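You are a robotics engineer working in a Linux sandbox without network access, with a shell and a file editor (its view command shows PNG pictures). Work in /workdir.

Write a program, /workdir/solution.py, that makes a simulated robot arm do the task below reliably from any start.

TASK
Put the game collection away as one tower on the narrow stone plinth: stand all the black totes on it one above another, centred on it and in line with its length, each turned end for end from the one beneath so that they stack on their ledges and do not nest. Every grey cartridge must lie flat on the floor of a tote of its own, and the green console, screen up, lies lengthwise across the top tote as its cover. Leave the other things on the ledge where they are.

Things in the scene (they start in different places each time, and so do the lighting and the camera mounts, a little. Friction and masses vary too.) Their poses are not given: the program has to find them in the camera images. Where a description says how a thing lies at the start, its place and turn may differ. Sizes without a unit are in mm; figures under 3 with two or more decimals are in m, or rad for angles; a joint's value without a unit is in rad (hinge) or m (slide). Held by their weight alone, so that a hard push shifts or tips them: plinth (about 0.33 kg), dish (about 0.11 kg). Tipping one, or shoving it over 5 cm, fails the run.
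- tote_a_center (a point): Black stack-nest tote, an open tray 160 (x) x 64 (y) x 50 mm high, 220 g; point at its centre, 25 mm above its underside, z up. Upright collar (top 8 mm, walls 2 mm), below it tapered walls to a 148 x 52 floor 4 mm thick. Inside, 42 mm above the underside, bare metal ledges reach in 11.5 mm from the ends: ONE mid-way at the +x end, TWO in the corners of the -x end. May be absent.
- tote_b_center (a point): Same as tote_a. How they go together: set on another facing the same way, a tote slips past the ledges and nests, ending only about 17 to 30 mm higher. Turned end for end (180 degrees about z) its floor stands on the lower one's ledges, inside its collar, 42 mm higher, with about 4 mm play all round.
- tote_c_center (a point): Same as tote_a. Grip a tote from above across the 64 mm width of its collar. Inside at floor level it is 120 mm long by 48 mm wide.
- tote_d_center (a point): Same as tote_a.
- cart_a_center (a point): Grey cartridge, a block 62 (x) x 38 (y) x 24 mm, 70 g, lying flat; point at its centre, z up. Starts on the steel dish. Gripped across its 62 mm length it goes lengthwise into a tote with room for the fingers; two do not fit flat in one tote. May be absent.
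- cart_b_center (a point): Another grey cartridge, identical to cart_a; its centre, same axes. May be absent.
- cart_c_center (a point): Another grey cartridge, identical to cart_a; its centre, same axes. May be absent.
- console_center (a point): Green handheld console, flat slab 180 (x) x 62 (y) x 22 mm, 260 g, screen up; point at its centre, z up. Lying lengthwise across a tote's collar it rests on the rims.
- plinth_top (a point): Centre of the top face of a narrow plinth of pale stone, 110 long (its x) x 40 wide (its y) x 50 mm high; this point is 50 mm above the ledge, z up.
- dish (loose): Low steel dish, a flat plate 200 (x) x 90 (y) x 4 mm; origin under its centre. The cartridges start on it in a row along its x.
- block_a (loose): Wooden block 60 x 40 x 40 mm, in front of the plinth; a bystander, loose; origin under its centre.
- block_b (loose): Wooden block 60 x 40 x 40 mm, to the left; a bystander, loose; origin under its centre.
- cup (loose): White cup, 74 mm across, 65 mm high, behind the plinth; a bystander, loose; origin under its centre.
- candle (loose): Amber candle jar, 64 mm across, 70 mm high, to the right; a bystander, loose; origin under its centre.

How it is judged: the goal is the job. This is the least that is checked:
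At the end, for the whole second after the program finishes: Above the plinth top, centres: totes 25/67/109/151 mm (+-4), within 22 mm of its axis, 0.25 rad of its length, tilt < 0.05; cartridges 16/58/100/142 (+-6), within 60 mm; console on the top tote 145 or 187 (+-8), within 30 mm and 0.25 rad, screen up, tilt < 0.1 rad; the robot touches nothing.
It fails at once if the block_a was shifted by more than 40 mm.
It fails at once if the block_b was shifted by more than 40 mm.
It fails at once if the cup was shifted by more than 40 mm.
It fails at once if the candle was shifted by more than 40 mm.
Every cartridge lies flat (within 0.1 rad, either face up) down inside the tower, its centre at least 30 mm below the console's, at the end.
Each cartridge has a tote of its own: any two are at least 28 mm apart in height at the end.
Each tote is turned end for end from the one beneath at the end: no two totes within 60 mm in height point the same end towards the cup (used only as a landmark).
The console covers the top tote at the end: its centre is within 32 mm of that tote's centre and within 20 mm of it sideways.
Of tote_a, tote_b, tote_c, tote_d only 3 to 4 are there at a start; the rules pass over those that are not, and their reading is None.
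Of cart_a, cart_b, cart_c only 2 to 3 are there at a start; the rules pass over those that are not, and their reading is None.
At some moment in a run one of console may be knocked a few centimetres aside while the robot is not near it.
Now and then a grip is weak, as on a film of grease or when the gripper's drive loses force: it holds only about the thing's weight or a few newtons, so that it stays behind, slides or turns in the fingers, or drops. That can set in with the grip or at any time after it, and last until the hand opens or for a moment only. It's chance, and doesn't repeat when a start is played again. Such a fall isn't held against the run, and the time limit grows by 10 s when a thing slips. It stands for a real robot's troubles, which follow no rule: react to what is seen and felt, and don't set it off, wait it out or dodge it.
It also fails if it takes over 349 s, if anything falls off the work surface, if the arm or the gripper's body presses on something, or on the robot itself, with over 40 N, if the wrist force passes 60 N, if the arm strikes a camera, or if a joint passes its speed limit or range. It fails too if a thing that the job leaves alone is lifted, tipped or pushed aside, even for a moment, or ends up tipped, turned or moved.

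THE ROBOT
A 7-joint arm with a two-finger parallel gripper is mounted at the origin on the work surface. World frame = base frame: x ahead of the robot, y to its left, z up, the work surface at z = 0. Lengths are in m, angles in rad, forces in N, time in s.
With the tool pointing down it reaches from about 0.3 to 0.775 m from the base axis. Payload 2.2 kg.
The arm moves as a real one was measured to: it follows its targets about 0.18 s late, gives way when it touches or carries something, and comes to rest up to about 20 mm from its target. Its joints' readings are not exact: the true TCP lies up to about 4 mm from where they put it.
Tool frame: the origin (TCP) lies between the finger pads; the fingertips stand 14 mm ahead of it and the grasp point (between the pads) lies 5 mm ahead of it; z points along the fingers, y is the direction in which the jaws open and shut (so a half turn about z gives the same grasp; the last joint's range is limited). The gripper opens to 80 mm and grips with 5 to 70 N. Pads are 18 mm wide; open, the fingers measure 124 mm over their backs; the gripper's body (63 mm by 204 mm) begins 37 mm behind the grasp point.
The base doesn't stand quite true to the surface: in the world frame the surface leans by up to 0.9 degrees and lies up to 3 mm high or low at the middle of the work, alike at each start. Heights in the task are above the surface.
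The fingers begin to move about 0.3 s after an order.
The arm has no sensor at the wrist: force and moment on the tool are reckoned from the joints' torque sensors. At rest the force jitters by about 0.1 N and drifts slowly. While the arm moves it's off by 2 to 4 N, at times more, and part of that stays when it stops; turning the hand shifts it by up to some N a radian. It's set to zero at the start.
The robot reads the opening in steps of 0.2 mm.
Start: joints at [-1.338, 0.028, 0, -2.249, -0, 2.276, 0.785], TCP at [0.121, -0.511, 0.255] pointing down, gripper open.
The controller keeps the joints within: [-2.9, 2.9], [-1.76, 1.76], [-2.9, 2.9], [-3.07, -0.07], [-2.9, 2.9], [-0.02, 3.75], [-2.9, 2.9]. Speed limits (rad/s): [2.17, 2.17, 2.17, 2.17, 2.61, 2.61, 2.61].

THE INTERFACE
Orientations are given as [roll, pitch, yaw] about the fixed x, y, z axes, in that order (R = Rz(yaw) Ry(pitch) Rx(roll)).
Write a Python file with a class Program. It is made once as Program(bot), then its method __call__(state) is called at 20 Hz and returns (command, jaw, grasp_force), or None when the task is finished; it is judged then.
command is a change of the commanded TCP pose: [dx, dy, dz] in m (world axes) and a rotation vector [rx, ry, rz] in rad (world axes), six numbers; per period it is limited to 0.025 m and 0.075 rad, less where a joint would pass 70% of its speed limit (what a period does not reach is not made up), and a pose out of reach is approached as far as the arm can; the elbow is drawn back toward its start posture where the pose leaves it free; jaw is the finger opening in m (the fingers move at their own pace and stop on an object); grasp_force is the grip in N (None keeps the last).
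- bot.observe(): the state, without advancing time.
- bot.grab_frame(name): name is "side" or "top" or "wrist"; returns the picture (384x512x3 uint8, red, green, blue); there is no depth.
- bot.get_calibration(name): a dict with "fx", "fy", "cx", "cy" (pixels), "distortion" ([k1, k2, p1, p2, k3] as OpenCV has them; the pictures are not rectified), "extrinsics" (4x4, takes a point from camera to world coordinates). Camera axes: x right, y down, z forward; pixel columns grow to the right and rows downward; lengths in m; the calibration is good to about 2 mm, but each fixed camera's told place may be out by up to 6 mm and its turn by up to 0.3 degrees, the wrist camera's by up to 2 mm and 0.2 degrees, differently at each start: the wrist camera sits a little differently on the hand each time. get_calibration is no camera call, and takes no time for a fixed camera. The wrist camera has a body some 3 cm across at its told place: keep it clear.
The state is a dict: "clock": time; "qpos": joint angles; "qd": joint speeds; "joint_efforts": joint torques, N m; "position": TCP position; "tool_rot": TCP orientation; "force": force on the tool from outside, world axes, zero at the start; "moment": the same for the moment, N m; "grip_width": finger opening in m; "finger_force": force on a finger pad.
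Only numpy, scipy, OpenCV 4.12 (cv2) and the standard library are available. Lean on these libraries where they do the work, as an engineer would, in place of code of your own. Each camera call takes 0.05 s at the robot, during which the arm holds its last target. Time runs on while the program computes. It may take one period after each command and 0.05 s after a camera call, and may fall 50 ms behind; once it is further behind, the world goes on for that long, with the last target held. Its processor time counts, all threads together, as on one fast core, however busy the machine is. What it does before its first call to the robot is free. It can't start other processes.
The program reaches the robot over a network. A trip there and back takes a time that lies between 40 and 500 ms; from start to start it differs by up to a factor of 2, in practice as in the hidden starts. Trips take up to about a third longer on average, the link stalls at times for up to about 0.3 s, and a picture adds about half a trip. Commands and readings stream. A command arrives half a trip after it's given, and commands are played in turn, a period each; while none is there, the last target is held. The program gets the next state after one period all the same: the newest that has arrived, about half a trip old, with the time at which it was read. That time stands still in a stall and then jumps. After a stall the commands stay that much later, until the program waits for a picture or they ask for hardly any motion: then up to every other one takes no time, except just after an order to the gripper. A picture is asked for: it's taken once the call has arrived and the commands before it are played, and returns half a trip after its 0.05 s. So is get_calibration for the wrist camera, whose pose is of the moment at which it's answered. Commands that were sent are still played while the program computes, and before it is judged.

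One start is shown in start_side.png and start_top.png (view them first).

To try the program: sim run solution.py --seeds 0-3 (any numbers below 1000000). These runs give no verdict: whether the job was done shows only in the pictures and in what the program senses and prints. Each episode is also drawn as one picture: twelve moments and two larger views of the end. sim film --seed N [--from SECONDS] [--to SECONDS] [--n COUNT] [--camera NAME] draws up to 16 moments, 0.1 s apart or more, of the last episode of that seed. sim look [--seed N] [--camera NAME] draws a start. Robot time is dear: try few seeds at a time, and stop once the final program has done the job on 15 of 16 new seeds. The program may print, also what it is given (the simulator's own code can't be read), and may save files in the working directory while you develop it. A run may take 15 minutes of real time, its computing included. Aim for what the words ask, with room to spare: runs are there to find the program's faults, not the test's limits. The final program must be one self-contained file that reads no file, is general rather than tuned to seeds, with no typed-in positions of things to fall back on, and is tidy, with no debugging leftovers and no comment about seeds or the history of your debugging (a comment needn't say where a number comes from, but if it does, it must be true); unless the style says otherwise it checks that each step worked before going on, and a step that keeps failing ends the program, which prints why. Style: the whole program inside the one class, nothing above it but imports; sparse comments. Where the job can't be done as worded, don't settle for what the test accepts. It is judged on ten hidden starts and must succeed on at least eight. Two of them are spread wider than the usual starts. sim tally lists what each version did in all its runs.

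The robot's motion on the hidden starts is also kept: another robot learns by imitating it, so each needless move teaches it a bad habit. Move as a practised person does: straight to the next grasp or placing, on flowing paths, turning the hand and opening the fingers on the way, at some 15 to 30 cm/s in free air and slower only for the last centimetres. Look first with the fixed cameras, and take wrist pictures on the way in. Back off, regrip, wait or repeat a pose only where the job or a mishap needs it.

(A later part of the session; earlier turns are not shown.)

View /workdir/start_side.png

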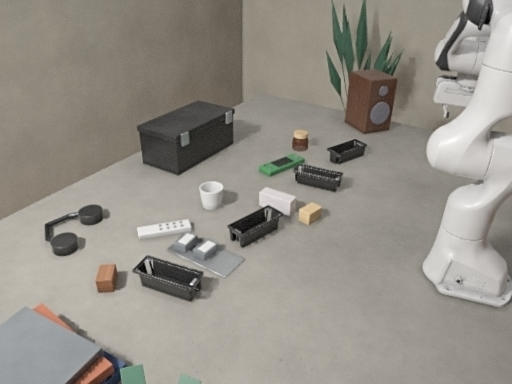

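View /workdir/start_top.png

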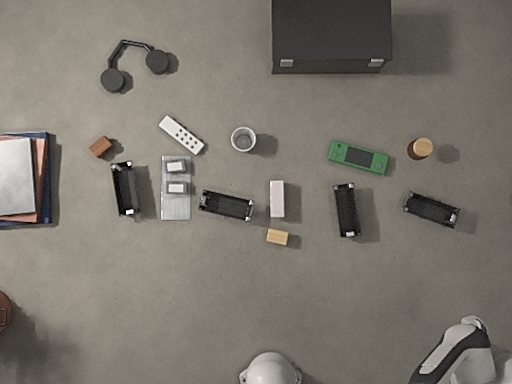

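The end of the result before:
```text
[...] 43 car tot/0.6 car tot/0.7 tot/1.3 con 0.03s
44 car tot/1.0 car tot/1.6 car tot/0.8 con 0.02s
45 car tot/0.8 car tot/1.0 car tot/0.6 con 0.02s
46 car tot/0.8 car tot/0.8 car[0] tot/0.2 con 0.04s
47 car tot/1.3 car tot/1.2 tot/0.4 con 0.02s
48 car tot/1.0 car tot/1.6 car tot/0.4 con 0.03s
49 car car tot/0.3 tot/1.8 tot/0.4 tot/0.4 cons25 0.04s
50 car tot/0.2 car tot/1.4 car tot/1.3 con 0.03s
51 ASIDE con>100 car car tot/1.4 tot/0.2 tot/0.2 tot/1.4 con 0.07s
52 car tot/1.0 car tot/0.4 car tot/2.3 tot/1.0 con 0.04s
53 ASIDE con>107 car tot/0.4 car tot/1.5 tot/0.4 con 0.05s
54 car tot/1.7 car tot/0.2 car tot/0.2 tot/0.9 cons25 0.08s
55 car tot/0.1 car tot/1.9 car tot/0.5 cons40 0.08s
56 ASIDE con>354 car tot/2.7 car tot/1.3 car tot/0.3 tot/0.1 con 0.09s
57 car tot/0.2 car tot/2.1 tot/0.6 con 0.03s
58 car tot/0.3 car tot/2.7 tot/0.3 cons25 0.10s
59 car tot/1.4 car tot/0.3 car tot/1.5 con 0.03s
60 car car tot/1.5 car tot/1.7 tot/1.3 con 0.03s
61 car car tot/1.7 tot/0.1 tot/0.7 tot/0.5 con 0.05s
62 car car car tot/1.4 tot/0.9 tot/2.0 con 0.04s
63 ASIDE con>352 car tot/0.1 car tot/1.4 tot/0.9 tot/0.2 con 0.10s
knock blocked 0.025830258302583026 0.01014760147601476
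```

```bash
cd /workdir; cat > dev/final.sh <<'E'
#!/bin/bash
cd /workdir; md5sum solution.py
for s in "$@"; do echo $s; done | xargs -P4 -I{} sh -c 'sim run solution.py --seeds {} > /tmp/out_{}.txt 2>&1'
for s in "$@"; do grep -v '^1 run' /tmp/out_$s.txt; done
python3 - "$@" <<'P'
import sys,re,cv2,numpy as np
rows=[]
for s in sys.argv[1:]:
    im=cv2.imread(re.search(r'picture: (\S+)',open(f'/tmp/out_{s}.txt').read()).group(1))
    side=cv2.resize(im[450:675,900:1200],(600,450),interpolation=cv2.INTER_CUBIC)
    rows.append(cv2.putText(np.hstack([side,im[675:1125]]),s,(10,60),0,1,(0,255,255),2))
cv2.imwrite('/tmp/end.png',np.vstack(rows))
P
E
chmod +x dev/final.sh; dev/final.sh 104 105 106 107; sim tally | tail -3
```

View /tmp/end.png

```text
17e8e808a0376f7a616a89acdf9513b2  solution.py
seed 104: ran (82.49 s, 0.72 s of it while the program computed)
  peaks (forces smoothed over 0.04 s; joint_speed as a share of its limit): {'wrist_N': 7.15, 'joint_speed': 0.48}
  printed:
    The tower is complete.
seed 104 drawn, picture: /workdir/pics/film_104_104.png
seed 105: ran (87.23 s, 0.57 s of it while the program computed)
  peaks (forces smoothed over 0.04 s; joint_speed as a share of its limit): {'wrist_N': 6.63, 'joint_speed': 0.61}
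  printed:
    While moving the console clear: the console slipped out of the fingers.
    The tower is complete.
seed 105 drawn, picture: /workdir/pics/film_103_105.png
seed 106: ran (77.68 s, 0.87 s of it while the program computed)
  peaks (forces smoothed over 0.04 s; joint_speed as a share of its limit): {'wrist_N': 8.45, 'joint_speed': 0.61}
  printed:
    While moving a cartridge clear: the cartridge slipped out of the fingers.
    While loading a cartridge: the cartridge slipped out of the fingers.
    The tower is complete.
seed 106 drawn, picture: /workdir/pics/film_106_106.png
seed 107: ran (74.43 s, 0.54 s of it while the program computed)
  peaks (forces smoothed over 0.04 s; joint_speed as a share of its limit): {'wrist_N': 7.19, 'joint_speed': 0.52}
  printed:
    The tower is complete.
seed 107 drawn, picture: /workdir/pics/film_105_107.png
version 34, dev/trial_26.py: 1 runs, on seeds 26; peak wrist force 6 N, highest fall 60 mm, largest shift of a thing to be left alone 0 mm
version 35, solution.py: 4 runs, on seeds 100-103; peak wrist force 1 N, highest fall 0 mm, largest shift of a thing to be left alone 0 mm
version 36, solution.py as it stands: 4 runs, on seeds 104-107; peak wrist force 8 N, highest fall 1 mm, largest shift of a thing to be left alone 0 mm
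```

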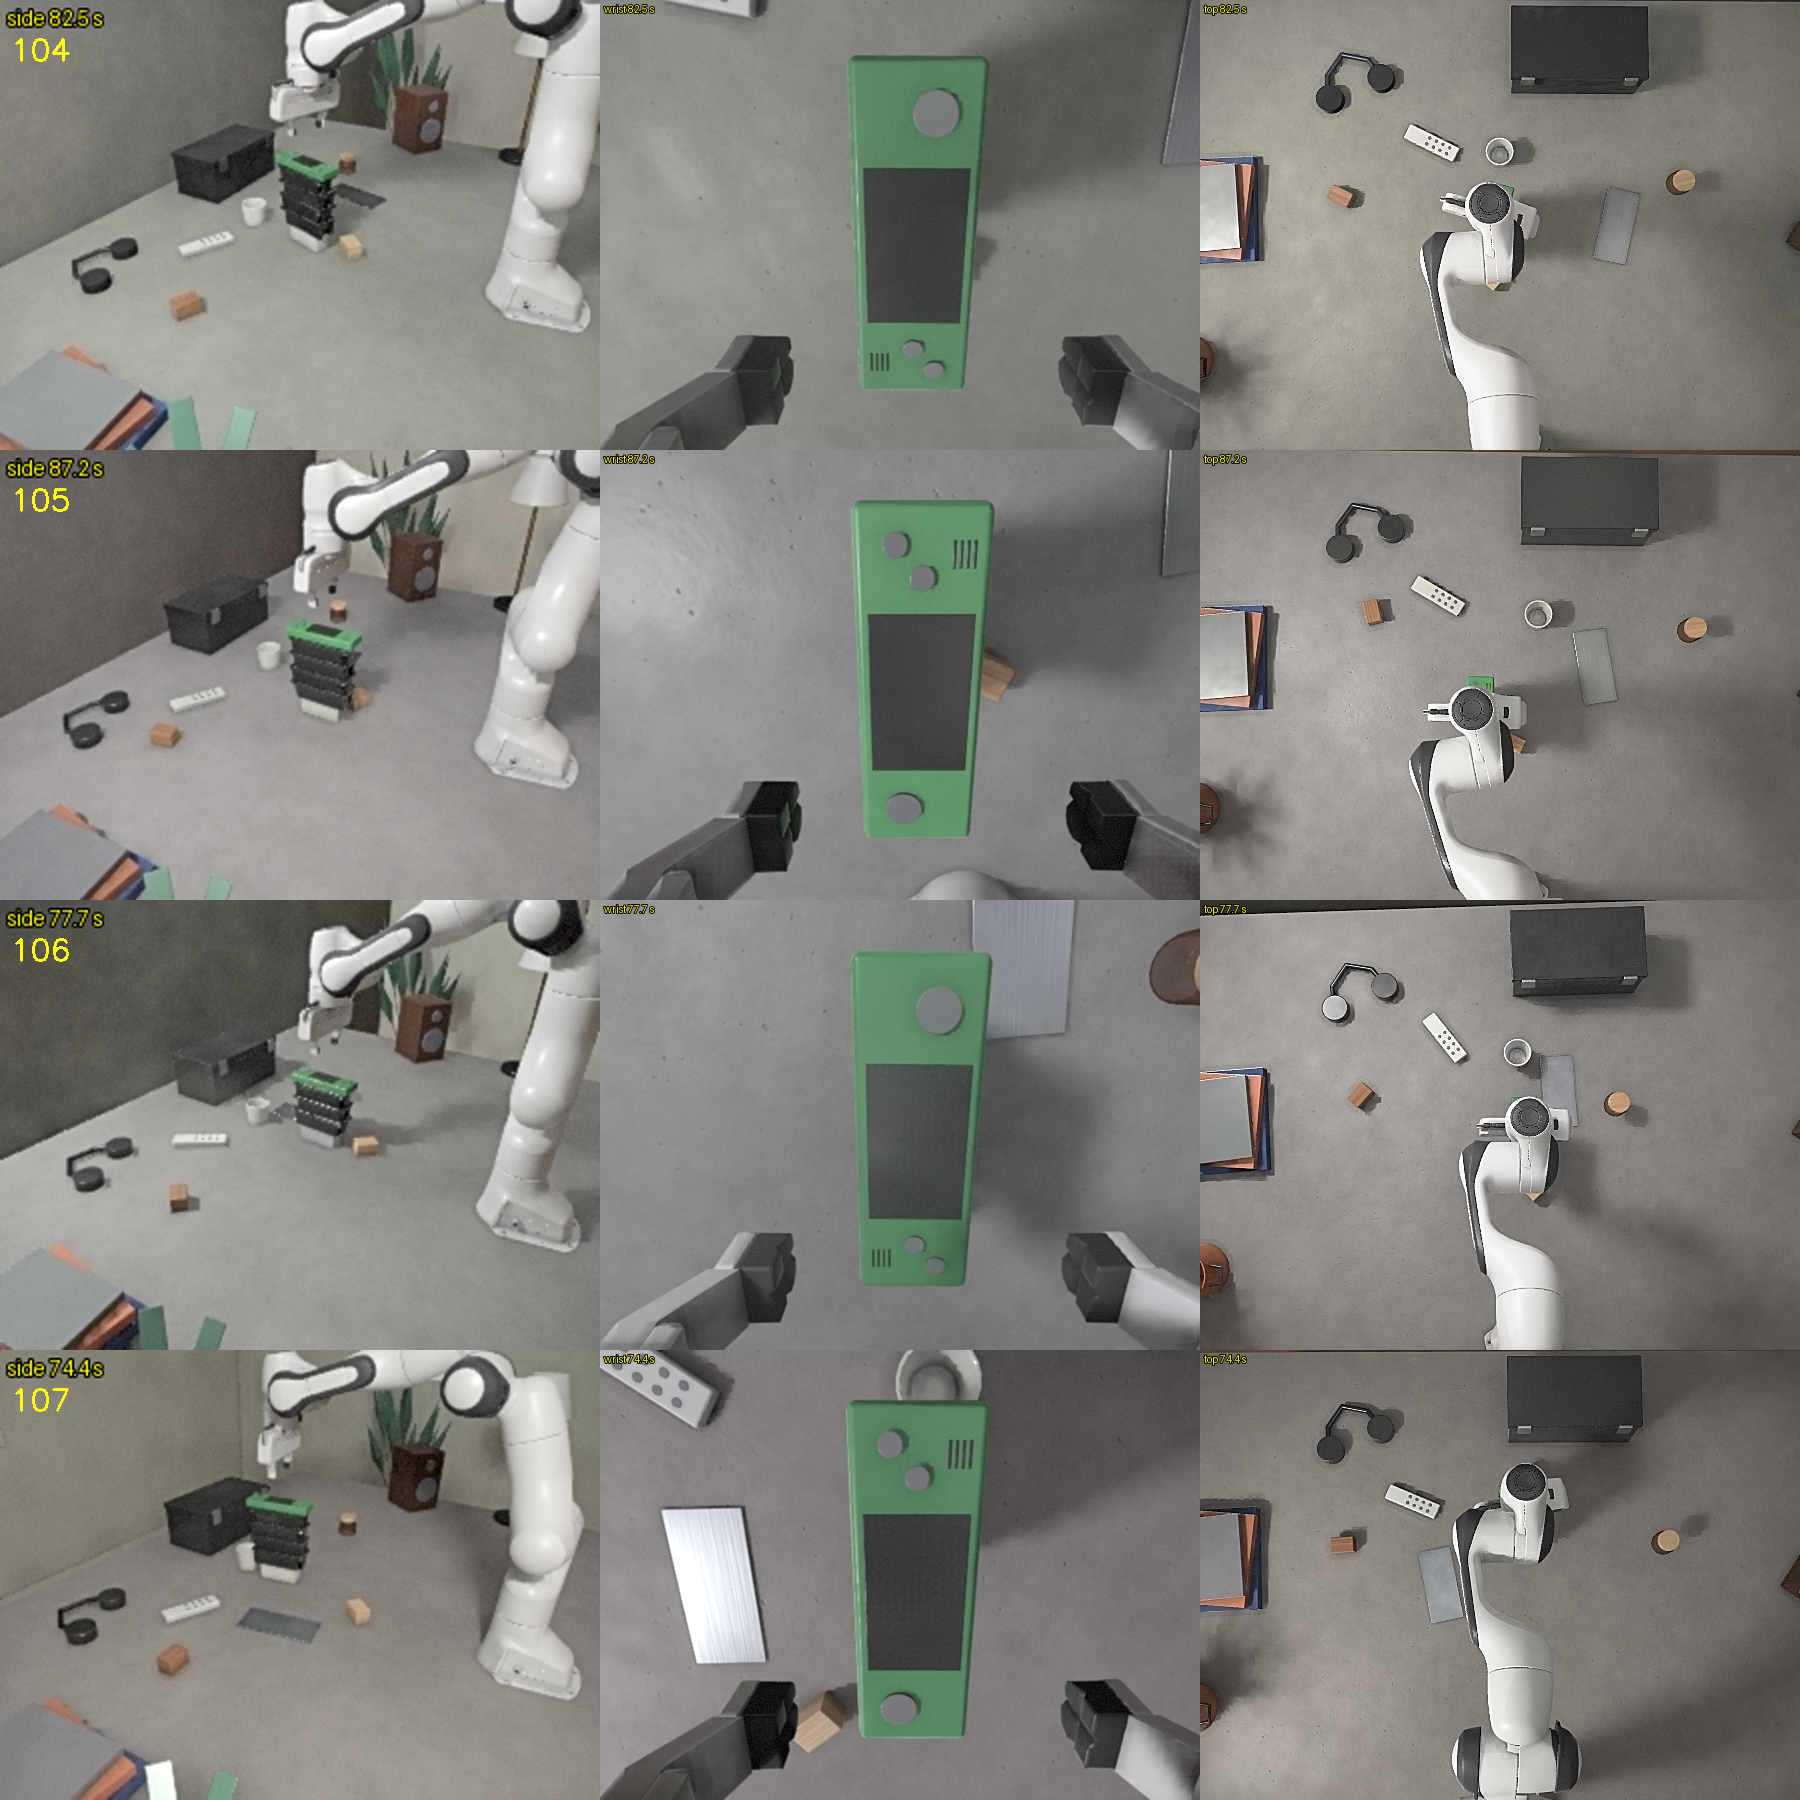

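```bash
cd /workdir; dev/final.sh 108 109 110 111; sim tally | tail -1
```

View /tmp/end.png

```text
17e8e808a0376f7a616a89acdf9513b2  solution.py
seed 108: ran (80.67 s, 0.61 s of it while the program computed)
  peaks (forces smoothed over 0.04 s; joint_speed as a share of its limit): {'wrist_N': 5.55, 'joint_speed': 0.58}
  printed:
    The tower is complete.
seed 108 drawn, picture: /workdir/pics/film_110_108.png
seed 109: ran (84.24 s, 0.65 s of it while the program computed)
  peaks (forces smoothed over 0.04 s; joint_speed as a share of its limit): {'wrist_N': 7.48, 'joint_speed': 0.57}
  printed:
    While loading a cartridge: the grip on the cartridge has gone weak.
    The tower is complete.
seed 109 drawn, picture: /workdir/pics/film_108_109.png
seed 110: ran (75.92 s, 0.78 s of it while the program computed)
  peaks (forces smoothed over 0.04 s; joint_speed as a share of its limit): {'wrist_N': 6.9, 'joint_speed': 0.6}
  printed:
    The tower is complete.
seed 110 drawn, picture: /workdir/pics/film_107_110.png
seed 111: ran (70.21 s, 0.49 s of it while the program computed)
  peaks (forces smoothed over 0.04 s; joint_speed as a share of its limit): {'wrist_N': 6.46, 'joint_speed': 0.65}
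  printed:
    While stacking a tote: the tote slipped out of the fingers.
    The tower is complete.
seed 111 drawn, picture: /workdir/pics/film_109_111.png
version 36, solution.py as it stands: 8 runs, on seeds 104-111; peak wrist force 8 N, highest fall 1 mm, largest shift of a thing to be left alone 0 mm
```

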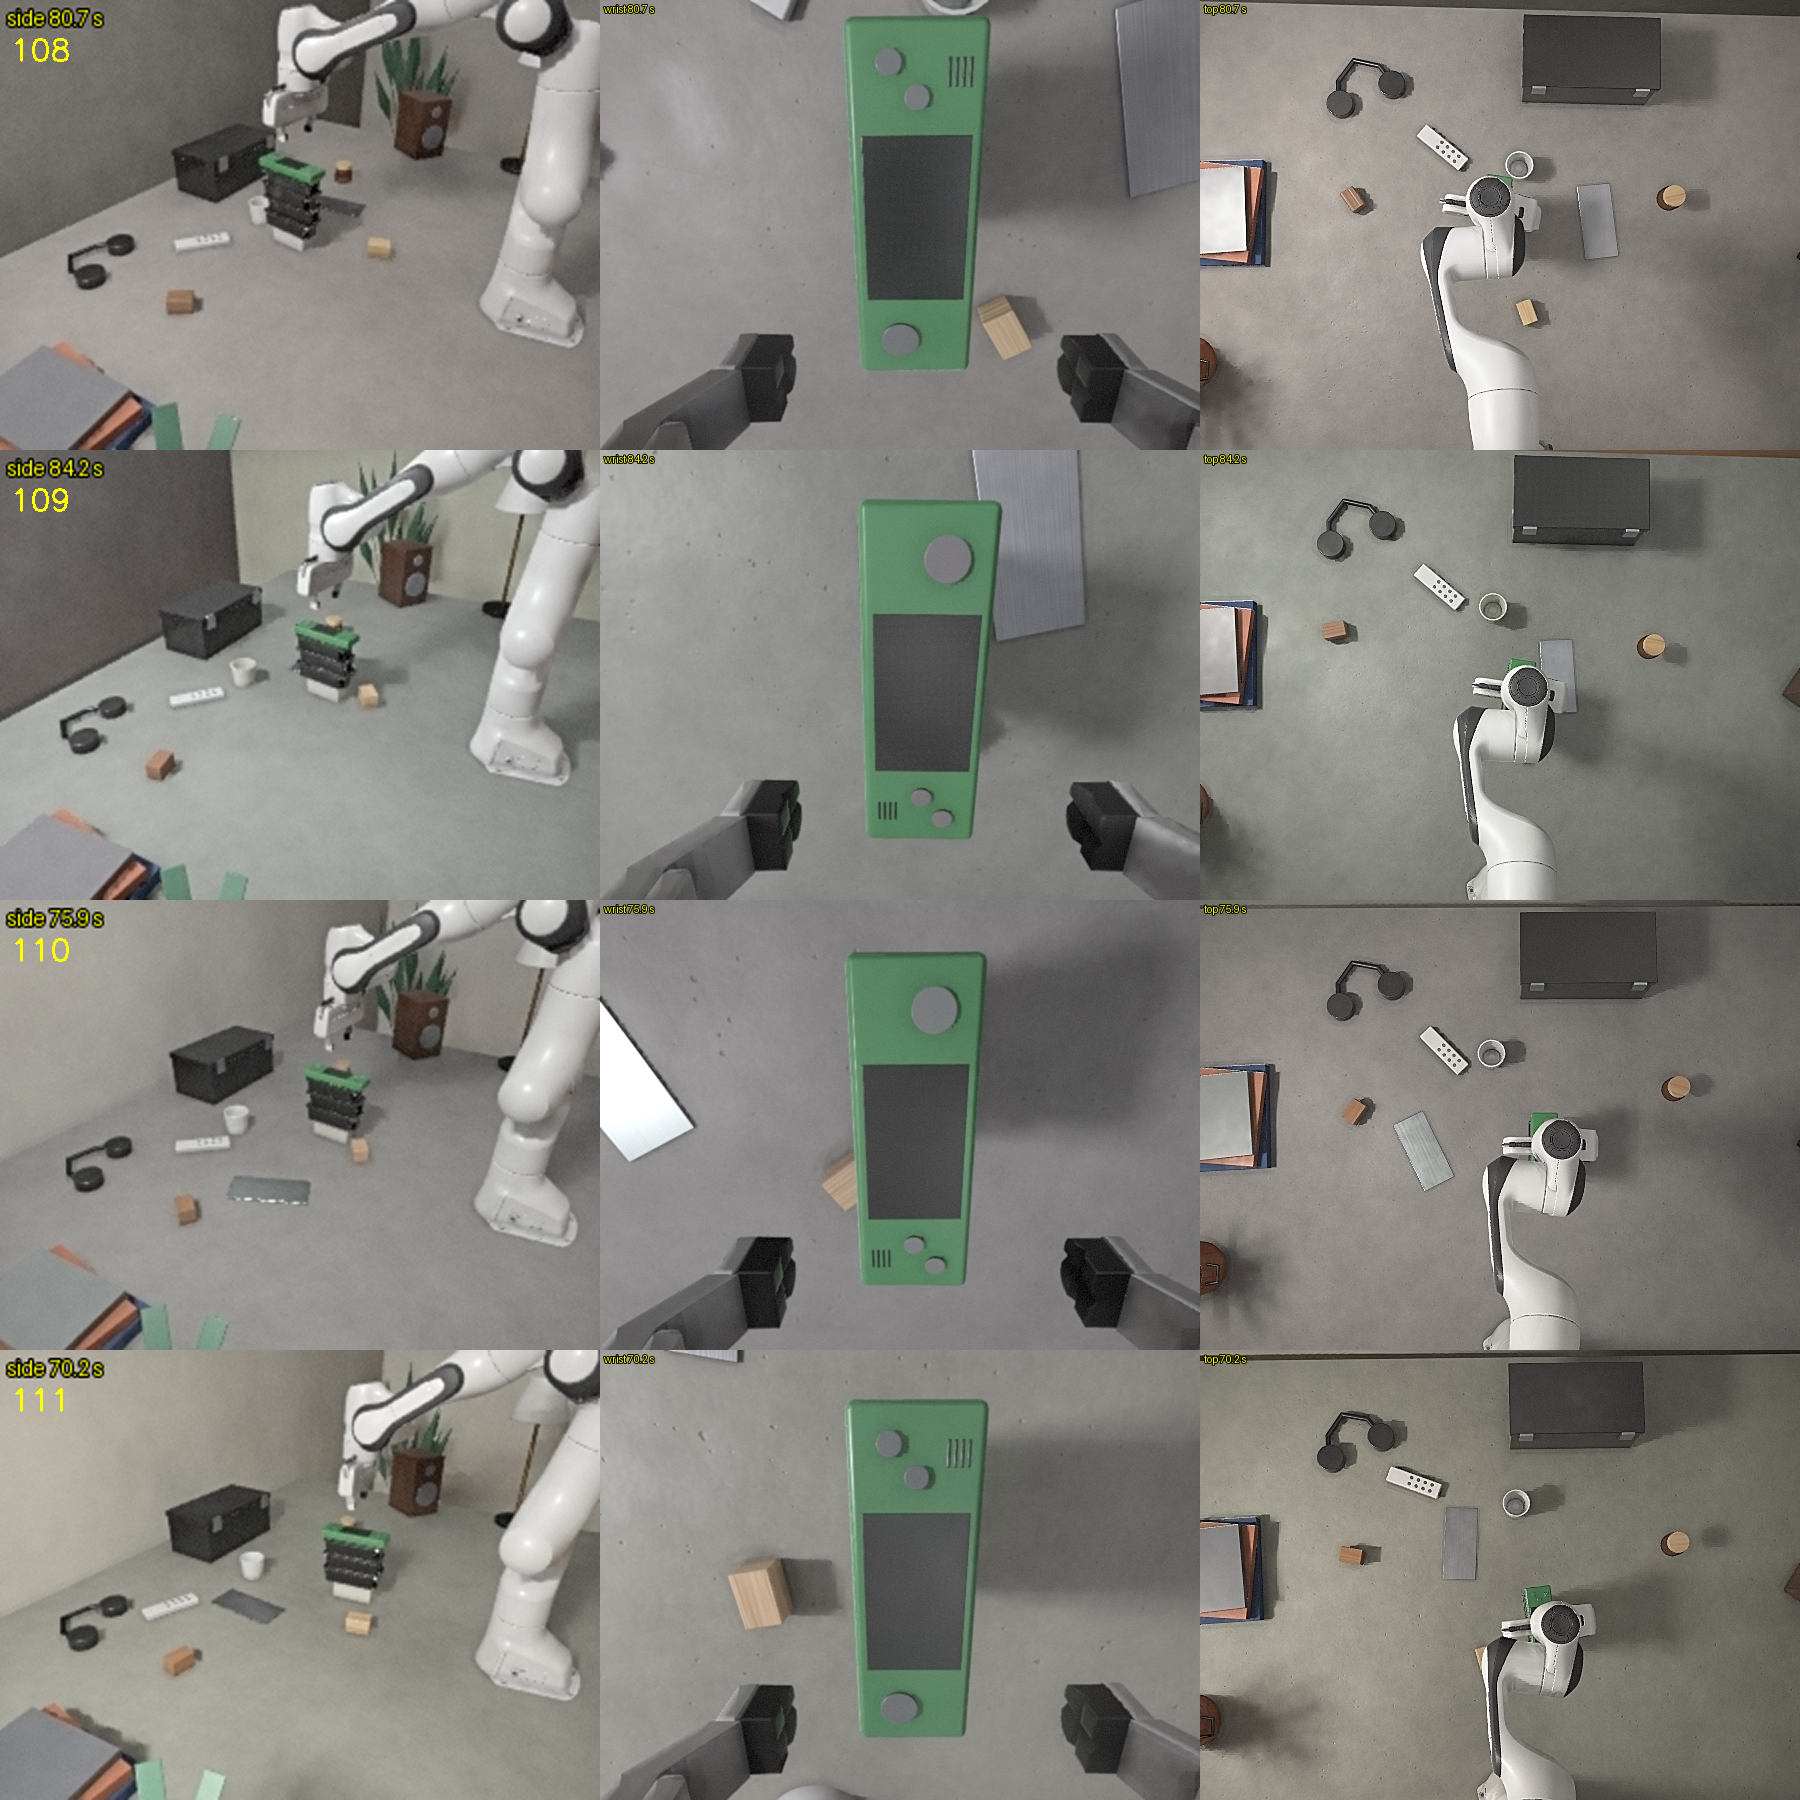

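```bash
cd /workdir; dev/final.sh 112 113 114 115; sim tally | tail -1
```

View /tmp/end.png

```text
17e8e808a0376f7a616a89acdf9513b2  solution.py
seed 112: ran (93.05 s, 1.09 s of it while the program computed)
  peaks (forces smoothed over 0.04 s; joint_speed as a share of its limit): {'wrist_N': 5.81, 'joint_speed': 0.51}
  printed:
    The tower is complete.
seed 112 drawn, picture: /workdir/pics/film_111_112.png
seed 113: ran (70.91 s, 0.77 s of it while the program computed)
  peaks (forces smoothed over 0.04 s; joint_speed as a share of its limit): {'wrist_N': 6.85, 'joint_speed': 0.59}
  printed:
    While loading a cartridge: the cartridge slipped out of the fingers.
    While stacking a tote: the tote slipped out of the fingers.
    The tower is complete.
seed 113 drawn, picture: /workdir/pics/film_113_113.png
seed 114: ran (81.63 s, 1.27 s of it while the program computed)
  peaks (forces smoothed over 0.04 s; joint_speed as a share of its limit): {'wrist_N': 8.26, 'joint_speed': 0.6}
  printed:
    While stacking a tote: the tote slipped out of the fingers.
    While covering the tower: the console slipped out of the fingers.
    The tower is complete.
seed 114 drawn, picture: /workdir/pics/film_112_114.png
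seed 115: ran (76.96 s, 0.58 s of it while the program computed)
  peaks (forces smoothed over 0.04 s; joint_speed as a share of its limit): {'wrist_N': 7.31, 'joint_speed': 0.58}
  printed:
    The tower is complete.
seed 115 drawn, picture: /workdir/pics/film_114_115.png
version 36, solution.py as it stands: 12 runs, on seeds 104-115; peak wrist force 8 N, highest fall 1 mm, largest shift of a thing to be left alone 0 mm
```

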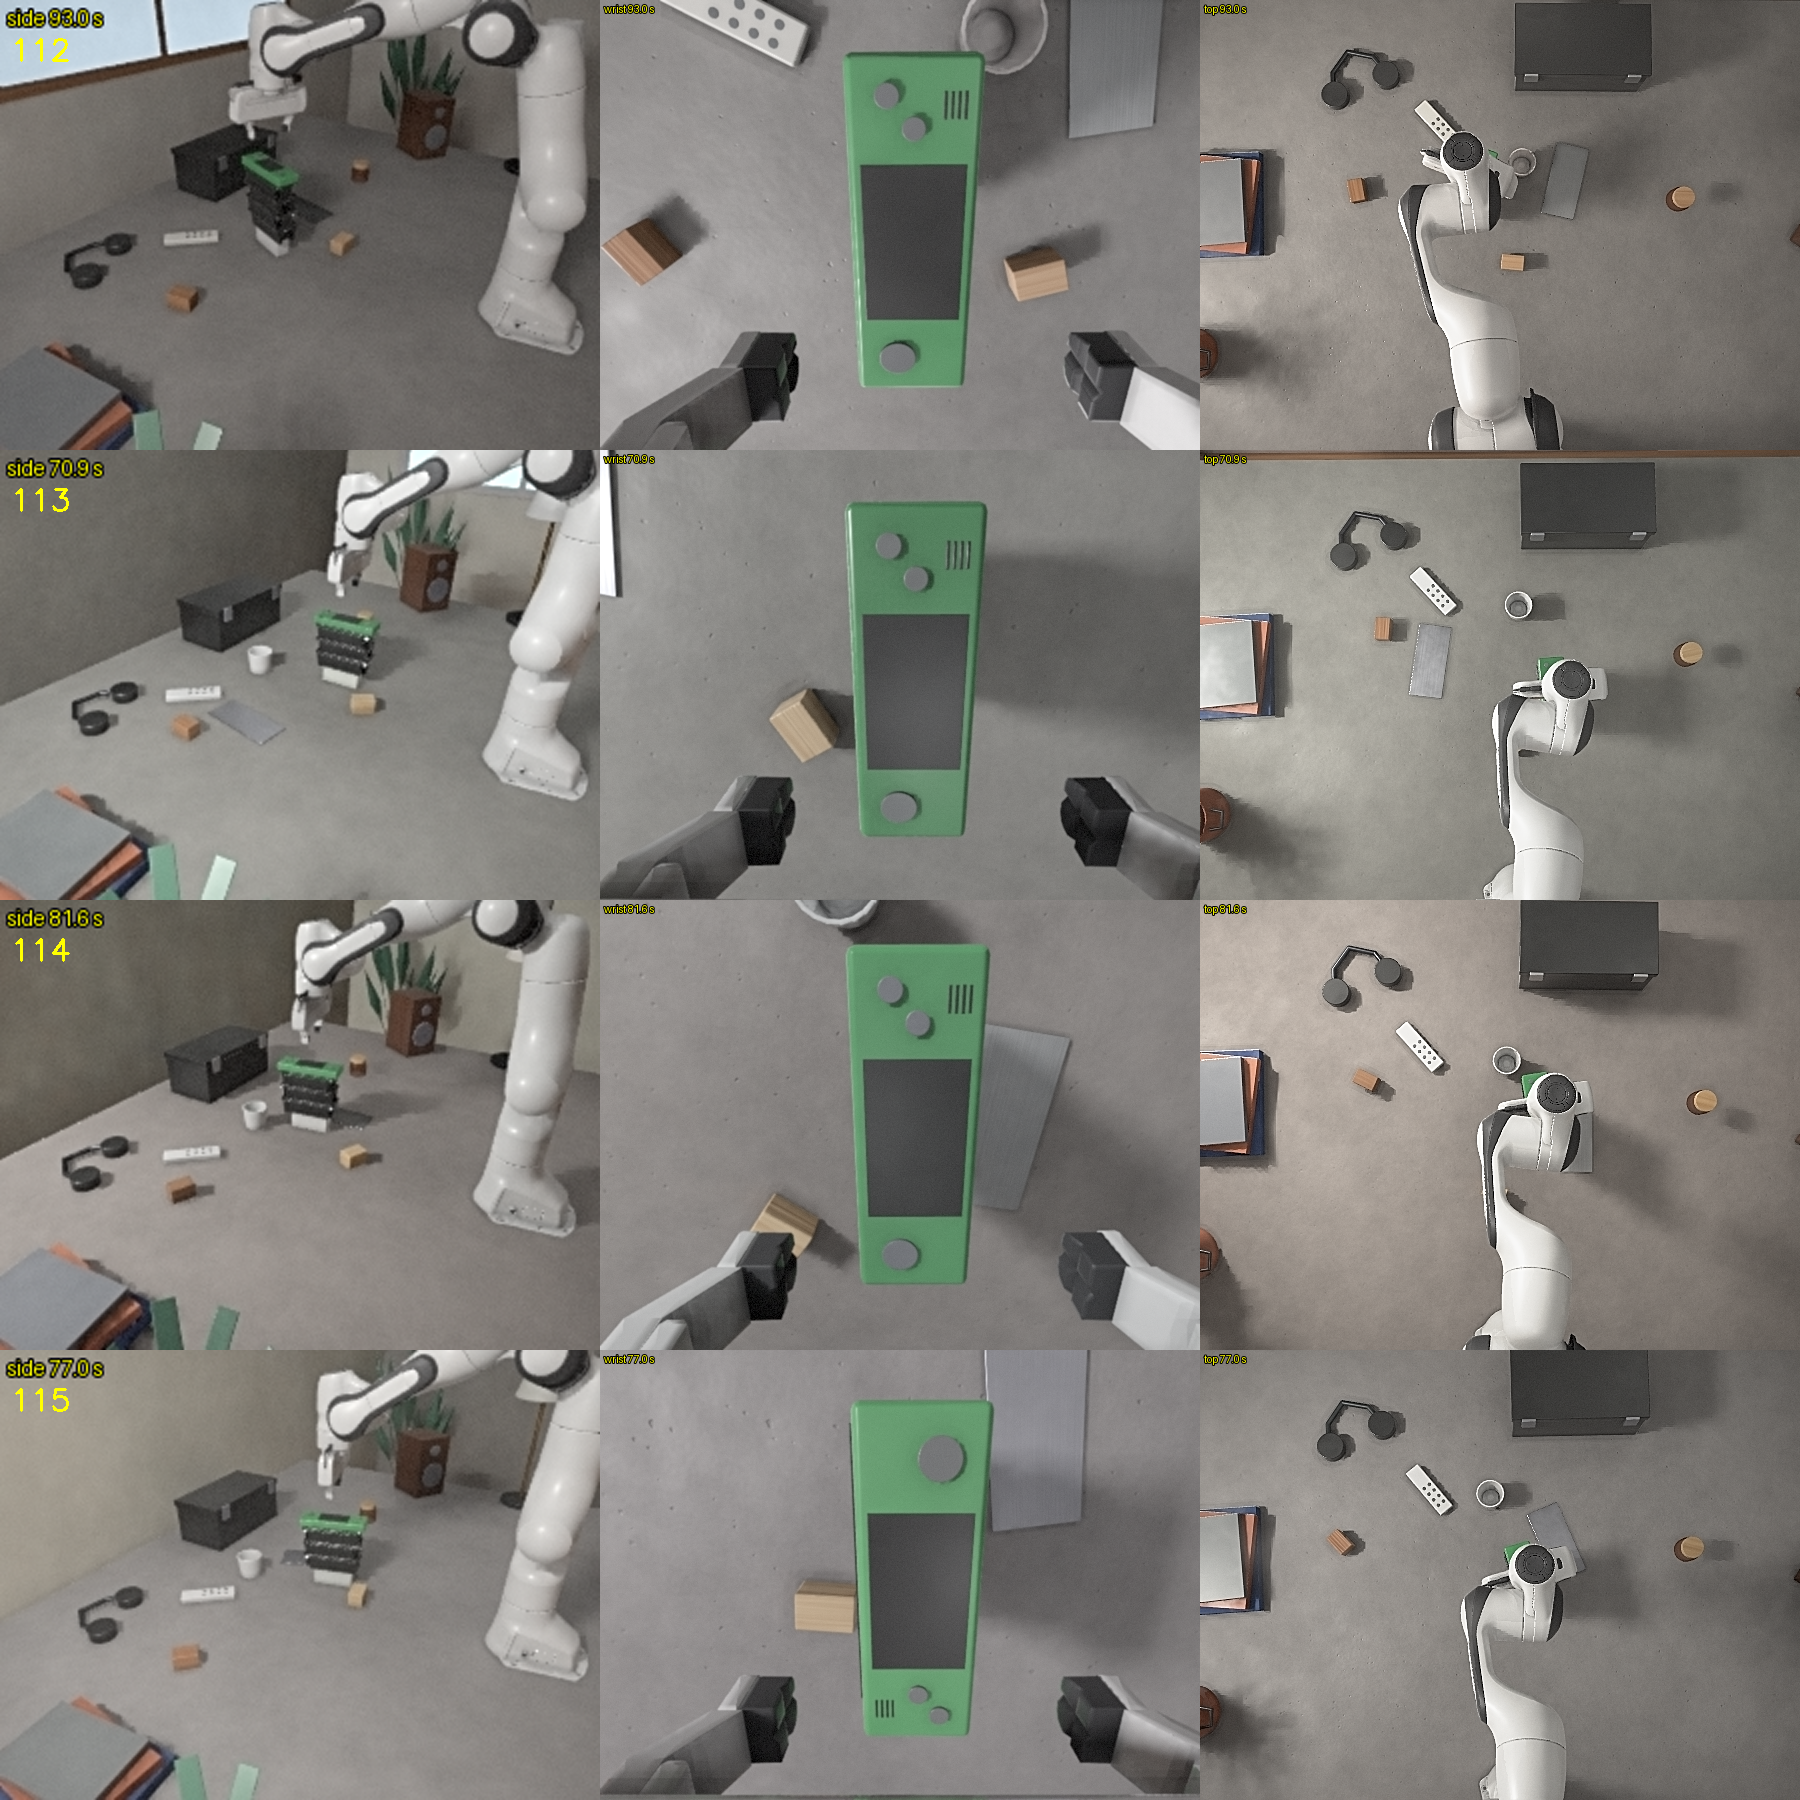

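```bash
cd /workdir; dev/final.sh 116 117 118 119; sim tally | tail -14
```

View /tmp/end.png

```text
17e8e808a0376f7a616a89acdf9513b2  solution.py
seed 116: ran (85.72 s, 0.67 s of it while the program computed)
  peaks (forces smoothed over 0.04 s; joint_speed as a share of its limit): {'wrist_N': 6.69, 'joint_speed': 0.58}
  printed:
    The tower is complete.
seed 116 drawn, picture: /workdir/pics/film_117_116.png
seed 117: ran (66.56 s, 0.54 s of it while the program computed)
  peaks (forces smoothed over 0.04 s; joint_speed as a share of its limit): {'wrist_N': 6.24, 'joint_speed': 0.6}
  printed:
    The tower is complete.
seed 117 drawn, picture: /workdir/pics/film_115_117.png
seed 118: ran (61.88 s, 0.94 s of it while the program computed)
  peaks (forces smoothed over 0.04 s; joint_speed as a share of its limit): {'wrist_N': 8.02, 'joint_speed': 0.6}
  printed:
    The tower is complete.
seed 118 drawn, picture: /workdir/pics/film_118_118.png
seed 119: ran (73.97 s, 0.69 s of it while the program computed)
  peaks (forces smoothed over 0.04 s; joint_speed as a share of its limit): {'wrist_N': 7.09, 'joint_speed': 0.59}
  printed:
    The tower is complete.
seed 119 drawn, picture: /workdir/pics/film_116_119.png
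versions 1-24: 88 runs
version 25, dev/trial_6.py: 1 runs, on seeds 6; peak wrist force 11 N, highest fall 57 mm, largest shift of a thing to be left alone 15 mm
version 26, dev/trial_7.py: 1 runs, on seeds 7; peak wrist force 8 N, highest fall 51 mm, largest shift of a thing to be left alone 0 mm
version 27, dev/trial_22.py: 1 runs, on seeds 22; peak wrist force 6 N, highest fall 1 mm, largest shift of a thing to be left alone 0 mm
version 28, dev/trial_21.py: 1 runs, on seeds 21; peak wrist force 8 N, highest fall 1 mm, largest shift of a thing to be left alone 0 mm
version 29, dev/trial_20.py: 1 runs, on seeds 20; peak wrist force 7 N, highest fall 1 mm, largest shift of a thing to be left alone 0 mm
version 30, dev/trial_23.py: 1 runs, on seeds 23; peak wrist force 8 N, highest fall 1 mm, largest shift of a thing to be left alone 0 mm
version 31, dev/trial_25.py: 1 runs, on seeds 25; peak wrist force 6 N, highest fall 16 mm, largest shift of a thing to be left alone 0 mm
version 32, dev/trial_24.py: 1 runs, on seeds 24; peak wrist force 8 N, highest fall 68 mm, largest shift of a thing to be left alone 0 mm
version 33, dev/trial_27.py: 1 runs, on seeds 27; peak wrist force 8 N, highest fall 42 mm, largest shift of a thing to be left alone 0 mm
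version 34, dev/trial_26.py: 1 runs, on seeds 26; peak wrist force 6 N, highest fall 60 mm, largest shift of a thing to be left alone 0 mm
version 35, solution.py: 4 runs, on seeds 100-103; peak wrist force 1 N, highest fall 0 mm, largest shift of a thing to be left alone 0 mm
version 36, solution.py as it stands: 16 runs, on seeds 104-119; peak wrist force 8 N, highest fall 1 mm, largest shift of a thing to be left alone 0 mm
```

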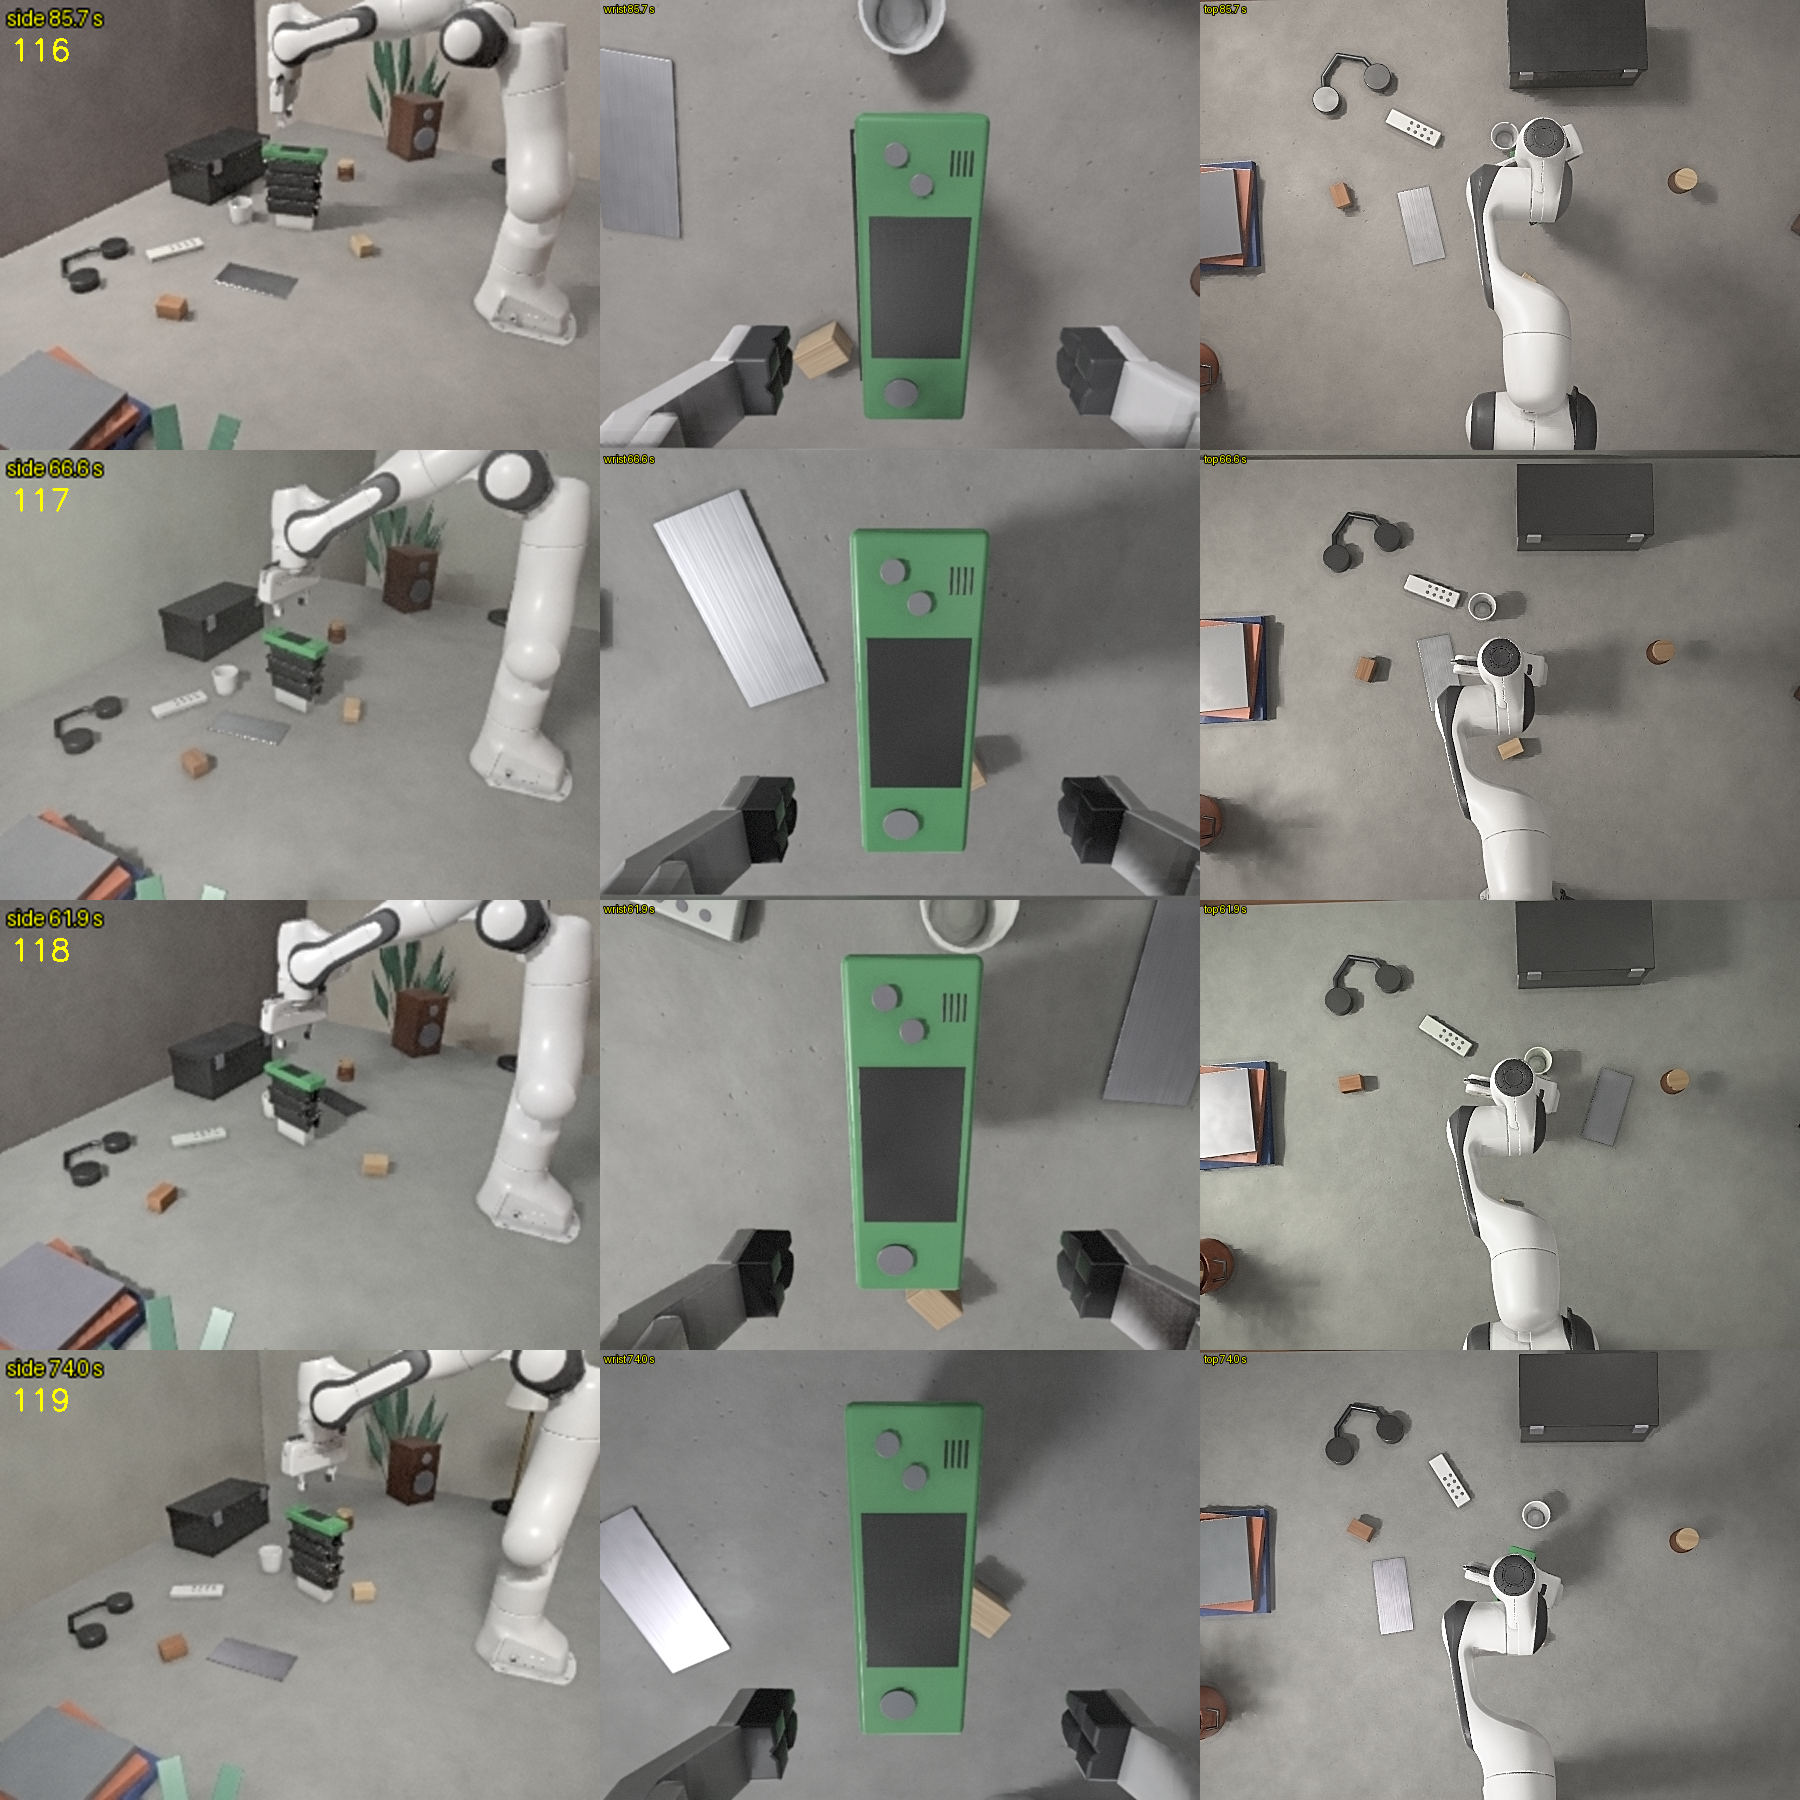

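```bash
cd /workdir; md5sum solution.py; wc -l solution.py; grep -nE '^[^ ]' solution.py; grep -niE 'seed|open\(|pickle|debug|todo' solution.py; grep -n 'print(' solution.py
```

```text
17e8e808a0376f7a616a89acdf9513b2  solution.py
1206 solution.py
1:import itertools
2:from types import SimpleNamespace
4:import cv2
5:import numpy as np
6:from scipy.spatial.transform import Rotation
9:class Program:
1106:                print(f"What looked like a {thing.kind} from afar is not there.")
1155:                print(f"While putting it down: {mishap}.")
1174:            print("Giving up: the top camera does not show the plinth, the console, three totes and two cartridges.")
1190:                    print("The tower is complete.")
1194:                    print(f"Giving up: {name} brings the tower no further.")
1199:                print(f"While {failures[-1]}.")
1202:                    print(f"Giving up: the {self.held.kind} cannot be put down.")
1205:                    print(f"Giving up: {name} keeps failing.")
```

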